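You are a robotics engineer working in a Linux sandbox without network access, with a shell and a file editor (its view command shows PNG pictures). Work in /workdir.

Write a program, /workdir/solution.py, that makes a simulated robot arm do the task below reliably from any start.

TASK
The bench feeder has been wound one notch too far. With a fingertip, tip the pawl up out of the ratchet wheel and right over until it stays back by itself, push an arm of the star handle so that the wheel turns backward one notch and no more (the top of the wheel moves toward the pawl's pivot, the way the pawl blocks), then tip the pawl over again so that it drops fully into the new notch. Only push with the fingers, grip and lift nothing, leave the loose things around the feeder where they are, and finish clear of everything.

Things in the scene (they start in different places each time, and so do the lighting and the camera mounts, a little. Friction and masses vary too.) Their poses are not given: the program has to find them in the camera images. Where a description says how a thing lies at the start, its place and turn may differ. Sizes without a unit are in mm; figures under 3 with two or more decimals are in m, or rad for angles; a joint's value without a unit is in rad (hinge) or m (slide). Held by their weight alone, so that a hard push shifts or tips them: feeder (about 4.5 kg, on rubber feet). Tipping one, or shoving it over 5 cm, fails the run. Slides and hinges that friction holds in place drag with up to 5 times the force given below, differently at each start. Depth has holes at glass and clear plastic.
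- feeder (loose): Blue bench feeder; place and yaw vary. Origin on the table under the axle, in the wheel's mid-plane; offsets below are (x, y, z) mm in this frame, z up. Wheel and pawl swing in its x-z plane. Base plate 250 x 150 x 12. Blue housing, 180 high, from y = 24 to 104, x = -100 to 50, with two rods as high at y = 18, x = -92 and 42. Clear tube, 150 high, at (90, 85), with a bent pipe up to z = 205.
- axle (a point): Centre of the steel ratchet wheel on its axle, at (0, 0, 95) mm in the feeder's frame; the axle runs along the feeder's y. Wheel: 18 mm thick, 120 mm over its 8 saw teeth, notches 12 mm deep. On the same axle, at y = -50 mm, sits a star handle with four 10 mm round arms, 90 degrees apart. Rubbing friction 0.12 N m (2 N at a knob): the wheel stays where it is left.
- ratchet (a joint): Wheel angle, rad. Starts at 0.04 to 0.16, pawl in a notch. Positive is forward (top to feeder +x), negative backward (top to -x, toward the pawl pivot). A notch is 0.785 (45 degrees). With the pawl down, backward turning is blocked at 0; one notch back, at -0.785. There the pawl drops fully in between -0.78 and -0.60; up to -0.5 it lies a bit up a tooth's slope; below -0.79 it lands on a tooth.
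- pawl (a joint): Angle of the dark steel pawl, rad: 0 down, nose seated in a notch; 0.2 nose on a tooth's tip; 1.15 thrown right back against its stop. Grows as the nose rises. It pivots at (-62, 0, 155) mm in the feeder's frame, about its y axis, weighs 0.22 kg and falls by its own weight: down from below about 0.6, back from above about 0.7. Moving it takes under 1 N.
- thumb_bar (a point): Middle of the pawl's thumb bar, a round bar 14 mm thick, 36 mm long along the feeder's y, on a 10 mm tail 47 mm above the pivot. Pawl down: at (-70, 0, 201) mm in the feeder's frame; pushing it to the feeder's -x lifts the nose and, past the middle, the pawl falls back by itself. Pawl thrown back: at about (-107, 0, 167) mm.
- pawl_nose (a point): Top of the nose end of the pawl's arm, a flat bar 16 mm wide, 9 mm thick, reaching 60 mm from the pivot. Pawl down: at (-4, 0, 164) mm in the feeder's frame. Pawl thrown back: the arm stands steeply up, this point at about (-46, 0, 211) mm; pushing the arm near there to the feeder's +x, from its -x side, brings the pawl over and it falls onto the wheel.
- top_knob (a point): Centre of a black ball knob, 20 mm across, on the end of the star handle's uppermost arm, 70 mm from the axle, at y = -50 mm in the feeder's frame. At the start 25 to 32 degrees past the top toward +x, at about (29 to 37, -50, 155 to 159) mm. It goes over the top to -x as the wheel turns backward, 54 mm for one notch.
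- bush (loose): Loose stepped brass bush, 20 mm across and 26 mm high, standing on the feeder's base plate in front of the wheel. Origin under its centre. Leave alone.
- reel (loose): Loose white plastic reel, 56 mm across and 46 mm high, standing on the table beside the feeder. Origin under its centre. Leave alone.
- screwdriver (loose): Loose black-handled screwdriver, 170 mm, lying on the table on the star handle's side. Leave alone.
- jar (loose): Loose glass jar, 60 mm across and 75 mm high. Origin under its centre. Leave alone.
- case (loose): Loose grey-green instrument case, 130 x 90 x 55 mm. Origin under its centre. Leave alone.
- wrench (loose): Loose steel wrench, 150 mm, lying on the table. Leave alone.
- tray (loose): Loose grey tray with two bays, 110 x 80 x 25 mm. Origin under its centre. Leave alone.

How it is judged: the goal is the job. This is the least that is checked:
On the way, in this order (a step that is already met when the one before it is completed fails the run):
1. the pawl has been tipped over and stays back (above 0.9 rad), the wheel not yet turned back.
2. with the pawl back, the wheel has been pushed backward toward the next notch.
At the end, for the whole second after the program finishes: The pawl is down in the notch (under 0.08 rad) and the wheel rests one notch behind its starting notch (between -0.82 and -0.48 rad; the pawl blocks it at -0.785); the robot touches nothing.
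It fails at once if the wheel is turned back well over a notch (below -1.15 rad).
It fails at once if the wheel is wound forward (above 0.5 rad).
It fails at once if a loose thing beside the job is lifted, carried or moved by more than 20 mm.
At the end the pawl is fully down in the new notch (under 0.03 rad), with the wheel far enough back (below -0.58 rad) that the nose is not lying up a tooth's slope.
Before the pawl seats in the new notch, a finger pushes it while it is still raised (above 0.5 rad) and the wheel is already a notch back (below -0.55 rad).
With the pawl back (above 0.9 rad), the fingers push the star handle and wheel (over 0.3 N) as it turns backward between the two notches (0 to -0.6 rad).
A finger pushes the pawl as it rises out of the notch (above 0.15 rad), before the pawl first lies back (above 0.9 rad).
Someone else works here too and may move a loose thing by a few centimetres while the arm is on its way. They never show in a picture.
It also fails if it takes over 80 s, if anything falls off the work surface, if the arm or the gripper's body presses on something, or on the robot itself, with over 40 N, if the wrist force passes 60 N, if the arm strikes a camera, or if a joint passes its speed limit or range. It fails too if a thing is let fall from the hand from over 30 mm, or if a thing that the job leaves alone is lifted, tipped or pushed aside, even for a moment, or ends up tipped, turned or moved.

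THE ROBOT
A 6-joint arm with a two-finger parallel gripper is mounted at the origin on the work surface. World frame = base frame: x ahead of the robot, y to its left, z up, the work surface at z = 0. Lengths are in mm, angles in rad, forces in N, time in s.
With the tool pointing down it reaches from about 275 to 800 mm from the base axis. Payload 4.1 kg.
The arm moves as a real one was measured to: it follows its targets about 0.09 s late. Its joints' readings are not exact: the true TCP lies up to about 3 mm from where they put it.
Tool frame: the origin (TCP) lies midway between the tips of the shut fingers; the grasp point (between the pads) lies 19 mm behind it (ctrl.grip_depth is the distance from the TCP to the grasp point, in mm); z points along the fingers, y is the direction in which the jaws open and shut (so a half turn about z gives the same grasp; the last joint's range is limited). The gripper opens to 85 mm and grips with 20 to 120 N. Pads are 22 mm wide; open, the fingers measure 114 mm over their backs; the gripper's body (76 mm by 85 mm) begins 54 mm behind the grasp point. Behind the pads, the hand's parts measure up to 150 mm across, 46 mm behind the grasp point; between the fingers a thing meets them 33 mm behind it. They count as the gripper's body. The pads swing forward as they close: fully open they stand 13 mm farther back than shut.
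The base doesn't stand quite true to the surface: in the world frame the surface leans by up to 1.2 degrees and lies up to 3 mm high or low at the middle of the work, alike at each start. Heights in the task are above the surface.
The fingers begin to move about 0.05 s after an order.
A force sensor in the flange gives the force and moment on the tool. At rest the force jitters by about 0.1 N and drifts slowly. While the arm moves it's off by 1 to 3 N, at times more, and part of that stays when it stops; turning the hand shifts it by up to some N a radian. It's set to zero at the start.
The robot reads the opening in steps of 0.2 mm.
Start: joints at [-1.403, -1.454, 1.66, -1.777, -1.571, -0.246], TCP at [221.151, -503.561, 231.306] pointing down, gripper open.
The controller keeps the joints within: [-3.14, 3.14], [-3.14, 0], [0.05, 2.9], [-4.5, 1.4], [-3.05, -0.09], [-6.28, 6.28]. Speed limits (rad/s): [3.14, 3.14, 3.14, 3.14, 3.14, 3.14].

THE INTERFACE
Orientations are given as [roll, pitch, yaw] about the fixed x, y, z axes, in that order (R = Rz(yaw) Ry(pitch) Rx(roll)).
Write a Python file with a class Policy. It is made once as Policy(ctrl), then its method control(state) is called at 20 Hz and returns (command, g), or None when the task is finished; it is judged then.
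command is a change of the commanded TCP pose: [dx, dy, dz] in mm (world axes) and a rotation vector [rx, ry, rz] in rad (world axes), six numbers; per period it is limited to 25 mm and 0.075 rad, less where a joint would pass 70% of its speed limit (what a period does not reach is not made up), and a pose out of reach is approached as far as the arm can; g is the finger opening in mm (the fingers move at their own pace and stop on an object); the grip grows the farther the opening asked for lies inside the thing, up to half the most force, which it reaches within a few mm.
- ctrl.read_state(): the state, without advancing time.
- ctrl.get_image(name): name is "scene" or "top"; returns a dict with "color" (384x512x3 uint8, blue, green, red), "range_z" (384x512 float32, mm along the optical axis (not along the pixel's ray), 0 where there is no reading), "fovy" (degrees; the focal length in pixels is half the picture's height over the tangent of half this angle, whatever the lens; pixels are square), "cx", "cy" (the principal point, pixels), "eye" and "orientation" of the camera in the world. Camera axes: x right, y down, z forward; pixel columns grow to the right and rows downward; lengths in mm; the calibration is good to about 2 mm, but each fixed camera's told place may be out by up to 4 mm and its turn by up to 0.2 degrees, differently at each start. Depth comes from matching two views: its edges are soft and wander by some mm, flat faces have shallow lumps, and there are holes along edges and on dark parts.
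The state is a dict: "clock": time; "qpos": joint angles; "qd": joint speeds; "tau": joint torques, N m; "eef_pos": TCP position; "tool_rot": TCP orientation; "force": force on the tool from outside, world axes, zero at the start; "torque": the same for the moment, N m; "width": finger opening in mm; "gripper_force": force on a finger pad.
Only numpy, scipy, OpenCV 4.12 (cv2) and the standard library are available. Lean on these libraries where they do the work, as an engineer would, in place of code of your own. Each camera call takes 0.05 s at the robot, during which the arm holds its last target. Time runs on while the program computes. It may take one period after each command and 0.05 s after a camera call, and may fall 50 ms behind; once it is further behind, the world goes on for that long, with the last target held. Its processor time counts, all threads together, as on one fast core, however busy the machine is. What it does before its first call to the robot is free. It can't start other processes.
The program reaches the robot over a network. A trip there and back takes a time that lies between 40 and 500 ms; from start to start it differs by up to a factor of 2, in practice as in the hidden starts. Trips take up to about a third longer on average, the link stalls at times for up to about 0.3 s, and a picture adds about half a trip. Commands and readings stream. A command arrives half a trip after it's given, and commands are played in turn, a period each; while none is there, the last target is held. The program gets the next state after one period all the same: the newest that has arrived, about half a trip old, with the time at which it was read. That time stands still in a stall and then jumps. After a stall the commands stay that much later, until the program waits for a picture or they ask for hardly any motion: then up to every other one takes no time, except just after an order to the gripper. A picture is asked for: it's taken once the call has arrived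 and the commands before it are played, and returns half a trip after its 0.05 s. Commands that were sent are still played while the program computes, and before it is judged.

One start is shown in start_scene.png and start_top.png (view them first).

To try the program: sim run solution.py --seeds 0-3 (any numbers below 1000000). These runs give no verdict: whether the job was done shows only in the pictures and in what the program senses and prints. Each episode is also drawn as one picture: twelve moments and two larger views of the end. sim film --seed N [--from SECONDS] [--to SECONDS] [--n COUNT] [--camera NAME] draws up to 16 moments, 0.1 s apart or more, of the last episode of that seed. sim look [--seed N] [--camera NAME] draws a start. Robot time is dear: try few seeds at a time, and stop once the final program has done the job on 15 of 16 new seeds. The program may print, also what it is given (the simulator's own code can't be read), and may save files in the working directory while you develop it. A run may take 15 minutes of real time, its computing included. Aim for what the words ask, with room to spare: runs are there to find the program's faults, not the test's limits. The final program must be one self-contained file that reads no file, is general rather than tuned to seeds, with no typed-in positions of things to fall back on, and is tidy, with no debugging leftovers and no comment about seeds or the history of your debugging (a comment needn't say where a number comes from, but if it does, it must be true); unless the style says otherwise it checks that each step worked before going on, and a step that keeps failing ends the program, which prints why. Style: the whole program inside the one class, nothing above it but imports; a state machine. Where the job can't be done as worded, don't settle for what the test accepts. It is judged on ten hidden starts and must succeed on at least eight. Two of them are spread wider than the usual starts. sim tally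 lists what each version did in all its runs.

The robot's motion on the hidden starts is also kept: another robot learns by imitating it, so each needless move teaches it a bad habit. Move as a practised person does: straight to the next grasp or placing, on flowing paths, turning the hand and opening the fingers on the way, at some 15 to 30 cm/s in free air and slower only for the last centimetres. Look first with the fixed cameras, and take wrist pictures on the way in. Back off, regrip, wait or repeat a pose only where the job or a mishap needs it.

View /workdir/start_scene.png

View /workdir/start_top.png

```bash
cd /workdir; ls -la; sim --help; sim run --help; sim look --help; sim film --help; nproc; python3 -c "import numpy,scipy,cv2;print(numpy.__version__,scipy.__version__,cv2.__version__)"; python3 -c "import matplotlib"
```

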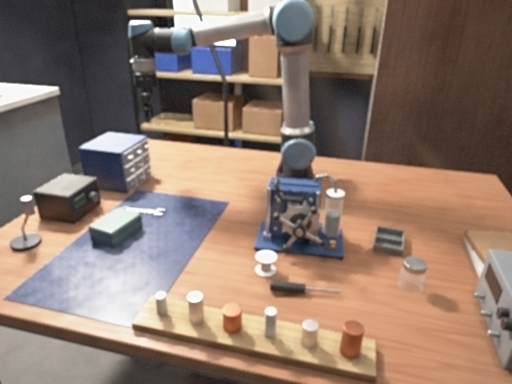

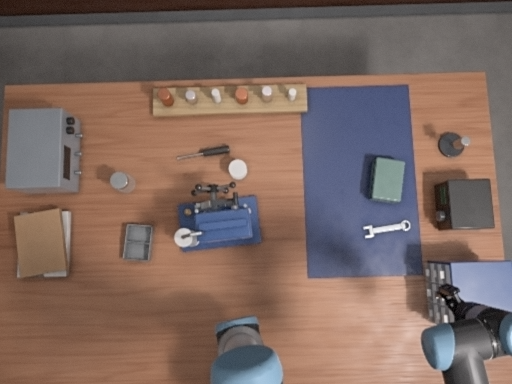

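```text
total 516
drwxr-xr-x  3 agent agent   4096 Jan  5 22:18 .
drwxr-xr-x 23 root  root    4096 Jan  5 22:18 ..
drwxr-xr-x  2 agent agent   4096 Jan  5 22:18 pics
-rw-r--r--  1 agent agent 269310 Jan  1  1970 start_scene.png
-rw-r--r--  1 agent agent 244682 Jan  1  1970 start_top.png
usage: sim [-h] {run,look,film,tally} ...

positional arguments:
  {run,look,film,tally}

options:
  -h, --help            show this help message and exit
usage: sim run [-h] [--seeds SEEDS] [--film] program

positional arguments:
  program

options:
  -h, --help     show this help message and exit
  --seeds SEEDS
  --film
usage: sim look [-h] [--seed SEED] [--camera CAMERA]

options:
  -h, --help       show this help message and exit
  --seed SEED
  --camera CAMERA
usage: sim film [-h] [--seed SEED] [--from START] [--to STOP] [--n N]
                [--camera CAMERA]

options:
  -h, --help       show this help message and exit
  --seed SEED
  --from START
  --to STOP
  --n N
  --camera CAMERA
4
2.3.5 1.16.1 4.12.0
Traceback (most recent call last):
  File "<string>", line 1, in <module>
    import matplotlib
ModuleNotFoundError: No module named 'matplotlib'
```

```bash
cd /workdir; mkdir -p data dev; cat > dev/cap.py <<'E'
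import numpy as np, pickle, os, time
class Policy:
    def __init__(s, ctrl): s.c=ctrl
    def control(s, st):
        d={'st':st}
        for k in range(2):
          for n in ('scene','top'):
            d[n+str(k)]=s.c.get_image(n); print(n,s.c.read_state()['clock'])
        n=len([f for f in os.listdir('/workdir/data') if f.startswith('cap')])
        pickle.dump(d,open('/workdir/data/cap_%d.pkl'%int(time.time()*1000),'wb'))
        print(st); print({k:v for k,v in d['top0'].items() if k not in('color','range_z')}); print({k:v for k,v in d['scene0'].items() if k not in('color','range_z')})
        return None
E
time sim run dev/cap.py --seeds 0-5; ls data pics
```

```text
seed 0: ran (2.73 s)
  peaks (forces smoothed over 0.04 s; joint_speed as a share of its limit): {'wrist_N': 0.02, 'joint_speed': 0.0}
  printed:
    scene 0.2583
    top 0.6167
    scene 0.975
    top 1.3333
    {'clock': 0.0, 'qpos': array([-1.403112, -1.453512,  1.660032, -1.777296, -1.5708  , -0.246132]), 'qd': array([ 0.00105134, -0.00054896, -0.00218536, -0.0002932 , -0.0016326 ,
            0.00015229]), 'tau': array([ 1.82110103e-01, -2.77074701e+01, -2.26957481e+01, -2.52636823e+00,
            1.17345154e-02,  2.10236316e-03]), 'eef_pos': array([ 221.14313578, -503.55040127,  231.29665076]), 'tool_rot': array([-3.14159126e+00,  2.06091810e-05, -1.15698000e+00]), 'force': array([0., 0., 0.]), 'torque': array([-7.81701398e-05, -1.09987884e-03,  6.65328149e-04]), 'gripper_force': 0.0, 'width': 85.34}
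    {'fovy': 50.48979676030535, 'cx': 260.6460259421765, 'cy': 194.86812070458367, 'eye': array([ 405.14299748,  -55.03048723, 1267.25036495]), 'orientation': array([-3.02759160e+00,  1.79531905e-03, -1.57670635e+00])}
    {'fovy': 51.586995643995486, 'cx': 251.34113395026785, 'cy': 193.89389158692032, 'eye': array([1461.46118337,  203.22333744,  660.61824576]), 'orientation': array([-2.07468396, -0.01274548,  1.82957253])}
seed 1: ran (2.3 s)
  peaks (forces smoothed over 0.04 s; joint_speed as a share of its limit): {'wrist_N': 0.02, 'joint_speed': 0.0}
  printed:
    scene 0.1833
    top 0.4333
    scene 0.6833
    top 0.9333
    {'clock': 0.0, 'qpos': array([-1.4031  , -1.453488,  1.660008, -1.777308, -1.5708  , -0.246096]), 'qd': array([-9.68409281e-05,  2.60423776e-04, -1.94047220e-03,  3.28729082e-04,
            1.56242320e-03,  1.60102523e-03]), 'tau': array([ 1.83240304e-01, -2.77143044e+01, -2.26931686e+01, -2.52559423e+00,
            1.74937650e-02,  4.87104496e-03]), 'eef_pos': array([ 221.15141677, -503.56097012,  231.29665703]), 'tool_rot': array([ 3.14159112e+00,  8.97078027e-06, -1.15700400e+00]), 'force': array([0., 0., 0.]), 'torque': array([0.01274822, 0.00849832, 0.00480367]), 'gripper_force': 0.0, 'width': 85.34}
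    {'fovy': 50.48979676030535, 'cx': 260.6460259421765, 'cy': 194.86812070458367, 'eye': array([ 390.34758741,  -45.30261716, 1290.09174325]), 'orientation': array([-3.01867698,  0.00584905, -1.59093187])}
    {'fovy': 51.586995643995486, 'cx': 251.34113395026785, 'cy': 193.89389158692032, 'eye': array([1463.00882354,  181.36938847,  624.05450142]), 'orientation': array([-2.05159018, -0.01382374,  1.79819539])}
seed 2: ran (2.39 s)
  peaks (forces smoothed over 0.04 s; joint_speed as a share of its limit): {'wrist_N': 0.02, 'joint_speed': 0.0}
  printed:
    scene 0.2
    top 0.475
    scene 0.75
    top 1.0167
    {'clock': 0.0, 'qpos': array([-1.403076, -1.453488,  1.66002 , -1.777296, -1.570812, -0.246072]), 'qd': array([-0.00030389, -0.00077622,  0.00053322,  0.00099689,  0.0007579 ,
           -0.00106858]), 'tau': array([ 1.82128826e-01, -2.77188985e+01, -2.26959517e+01, -2.52647213e+00,
            1.22074271e-02, -3.73661067e-03]), 'eef_pos': array([ 221.15901101, -503.54878938,  231.28965316]), 'tool_rot': array([ 3.14158533e+00,  3.51709395e-05, -1.15700400e+00]), 'force': array([0., 0., 0.]), 'torque': array([-0.0001957 ,  0.00185204,  0.00139661]), 'gripper_force': 0.0, 'width': 85.34}
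    {'fovy': 50.48979676030535, 'cx': 260.6460259421765, 'cy': 194.86812070458367, 'eye': array([ 400.05558867,  -27.40291702, 1293.13625202]), 'orientation': array([-3.02428933, -0.02308211, -1.55569248])}
    {'fovy': 51.586995643995486, 'cx': 251.34113395026785, 'cy': 193.89389158692032, 'eye': array([1481.28175547,  207.81748108,  648.18120249]), 'orientation': array([-2.06459647,  0.01569221,  1.8330907 ])}
seed 3: ran (2.77 s)
  peaks (forces smoothed over 0.04 s; joint_speed as a share of its limit): {'wrist_N': 0.02, 'joint_speed': 0.0}
  printed:
    scene 0.2583
    top 0.625
    scene 0.9917
    top 1.3667
    {'clock': 0.0, 'qpos': array([-1.403088, -1.453488,  1.659996, -1.777296, -1.570776, -0.246096]), 'qd': array([-0.00057733,  0.00079732, -0.00034093,  0.00132741, -0.00057616,
           -0.00067867]), 'tau': array([ 1.77766713e-01, -2.77266170e+01, -2.26971259e+01, -2.52062499e+00,
            1.46668255e-02, -7.29769317e-04]), 'eef_pos': array([ 221.16409003, -503.55817201,  231.30126113]), 'tool_rot': array([-3.14157091e+00,  3.12391349e-06, -1.15699200e+00]), 'force': array([0., 0., 0.]), 'torque': array([-0.01003597,  0.00157191,  0.00765067]), 'gripper_force': 0.0, 'width': 85.34}
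    {'fovy': 50.48979676030535, 'cx': 260.6460259421765, 'cy': 194.86812070458367, 'eye': array([ 413.33084393,  -44.33052874, 1294.26344863]), 'orientation': array([-3.05317155,  0.01316688, -1.54765647])}
    {'fovy': 51.586995643995486, 'cx': 251.34113395026785, 'cy': 193.89389158692032, 'eye': array([1479.86634864,  191.92069888,  649.26343112]), 'orientation': array([-2.06814927e+00,  1.29393173e-04,  1.82356819e+00])}
seed 4: ran (2.88 s)
  peaks (forces smoothed over 0.04 s; joint_speed as a share of its limit): {'wrist_N': 0.02, 'joint_speed': 0.0}
  printed:
    scene 0.2833
    top 0.675
    scene 1.0667
    top 1.4667
    {'clock': 0.0, 'qpos': array([-1.403088, -1.453488,  1.660008, -1.777284, -1.570788, -0.246096]), 'qd': array([ 3.95947659e-05,  3.60907626e-04, -9.94897919e-04, -3.43300291e-04,
           -1.01449868e-03,  5.47242098e-04]), 'tau': array([ 1.81219905e-01, -2.77229423e+01, -2.26971492e+01, -2.52440532e+00,
            7.54643785e-03, -2.83438644e-03]), 'eef_pos': array([ 221.15959896, -503.55129904,  231.29425717]), 'tool_rot': array([-3.14157670e+00,  2.93242485e-05, -1.15699200e+00]), 'force': array([0., 0., 0.]), 'torque': array([ 0.0017803 , -0.00332976,  0.01558163]), 'gripper_force': 0.0, 'width': 85.34}
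    {'fovy': 50.48979676030535, 'cx': 260.6460259421765, 'cy': 194.86812070458367, 'eye': array([ 391.03764814,  -58.13184779, 1294.29720544]), 'orientation': array([-3.0157295 ,  0.01800933, -1.55768747])}
    {'fovy': 51.586995643995486, 'cx': 251.34113395026785, 'cy': 193.89389158692032, 'eye': array([1477.63045019,  217.61771359,  647.31611496]), 'orientation': array([-2.04704208e+00,  1.74535606e-03,  1.81488186e+00])}
seed 5: ran (2.72 s)
  peaks (forces smoothed over 0.04 s; joint_speed as a share of its limit): {'wrist_N': 0.02, 'joint_speed': 0.0}
  printed:
    scene 0.2583
    top 0.6083
    scene 0.9667
    top 1.3167
    {'clock': 0.0, 'qpos': array([-1.403088, -1.453512,  1.660008, -1.77732 , -1.570788, -0.24612 ]), 'qd': array([ 0.00067223,  0.00172004, -0.0013321 , -0.0010841 ,  0.00026356,
            0.00012618]), 'tau': array([ 1.81735429e-01, -2.77324945e+01, -2.27023695e+01, -2.52200315e+00,
            6.14761414e-03,  2.44405809e-03]), 'eef_pos': array([ 221.16096826, -503.5593871 ,  231.31065892]), 'tool_rot': array([-3.14159132e+00, -2.88680376e-05, -1.15696800e+00]), 'force': array([0., 0., 0.]), 'torque': array([-0.01499562, -0.00527413, -0.00127934]), 'gripper_force': 0.0, 'width': 85.34}
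    {'fovy': 50.48979676030535, 'cx': 260.6460259421765, 'cy': 194.86812070458367, 'eye': array([ 399.17200499,  -32.77256375, 1281.39687317]), 'orientation': array([-3.03244466, -0.01324986, -1.58544204])}
    {'fovy': 51.586995643995486, 'cx': 251.34113395026785, 'cy': 193.89389158692032, 'eye': array([1466.69932417,  189.80688103,  647.2156656 ]), 'orientation': array([-2.0598514 , -0.02672651,  1.83587619])}
6 run
data:
cap_1799187672682.pkl
cap_1799187672868.pkl
cap_1799187672967.pkl
cap_1799187673221.pkl
cap_1799187677111.pkl
cap_1799187677256.pkl

pics:

real	0m9.571s
user	0m0.016s
sys	0m0.016s
```

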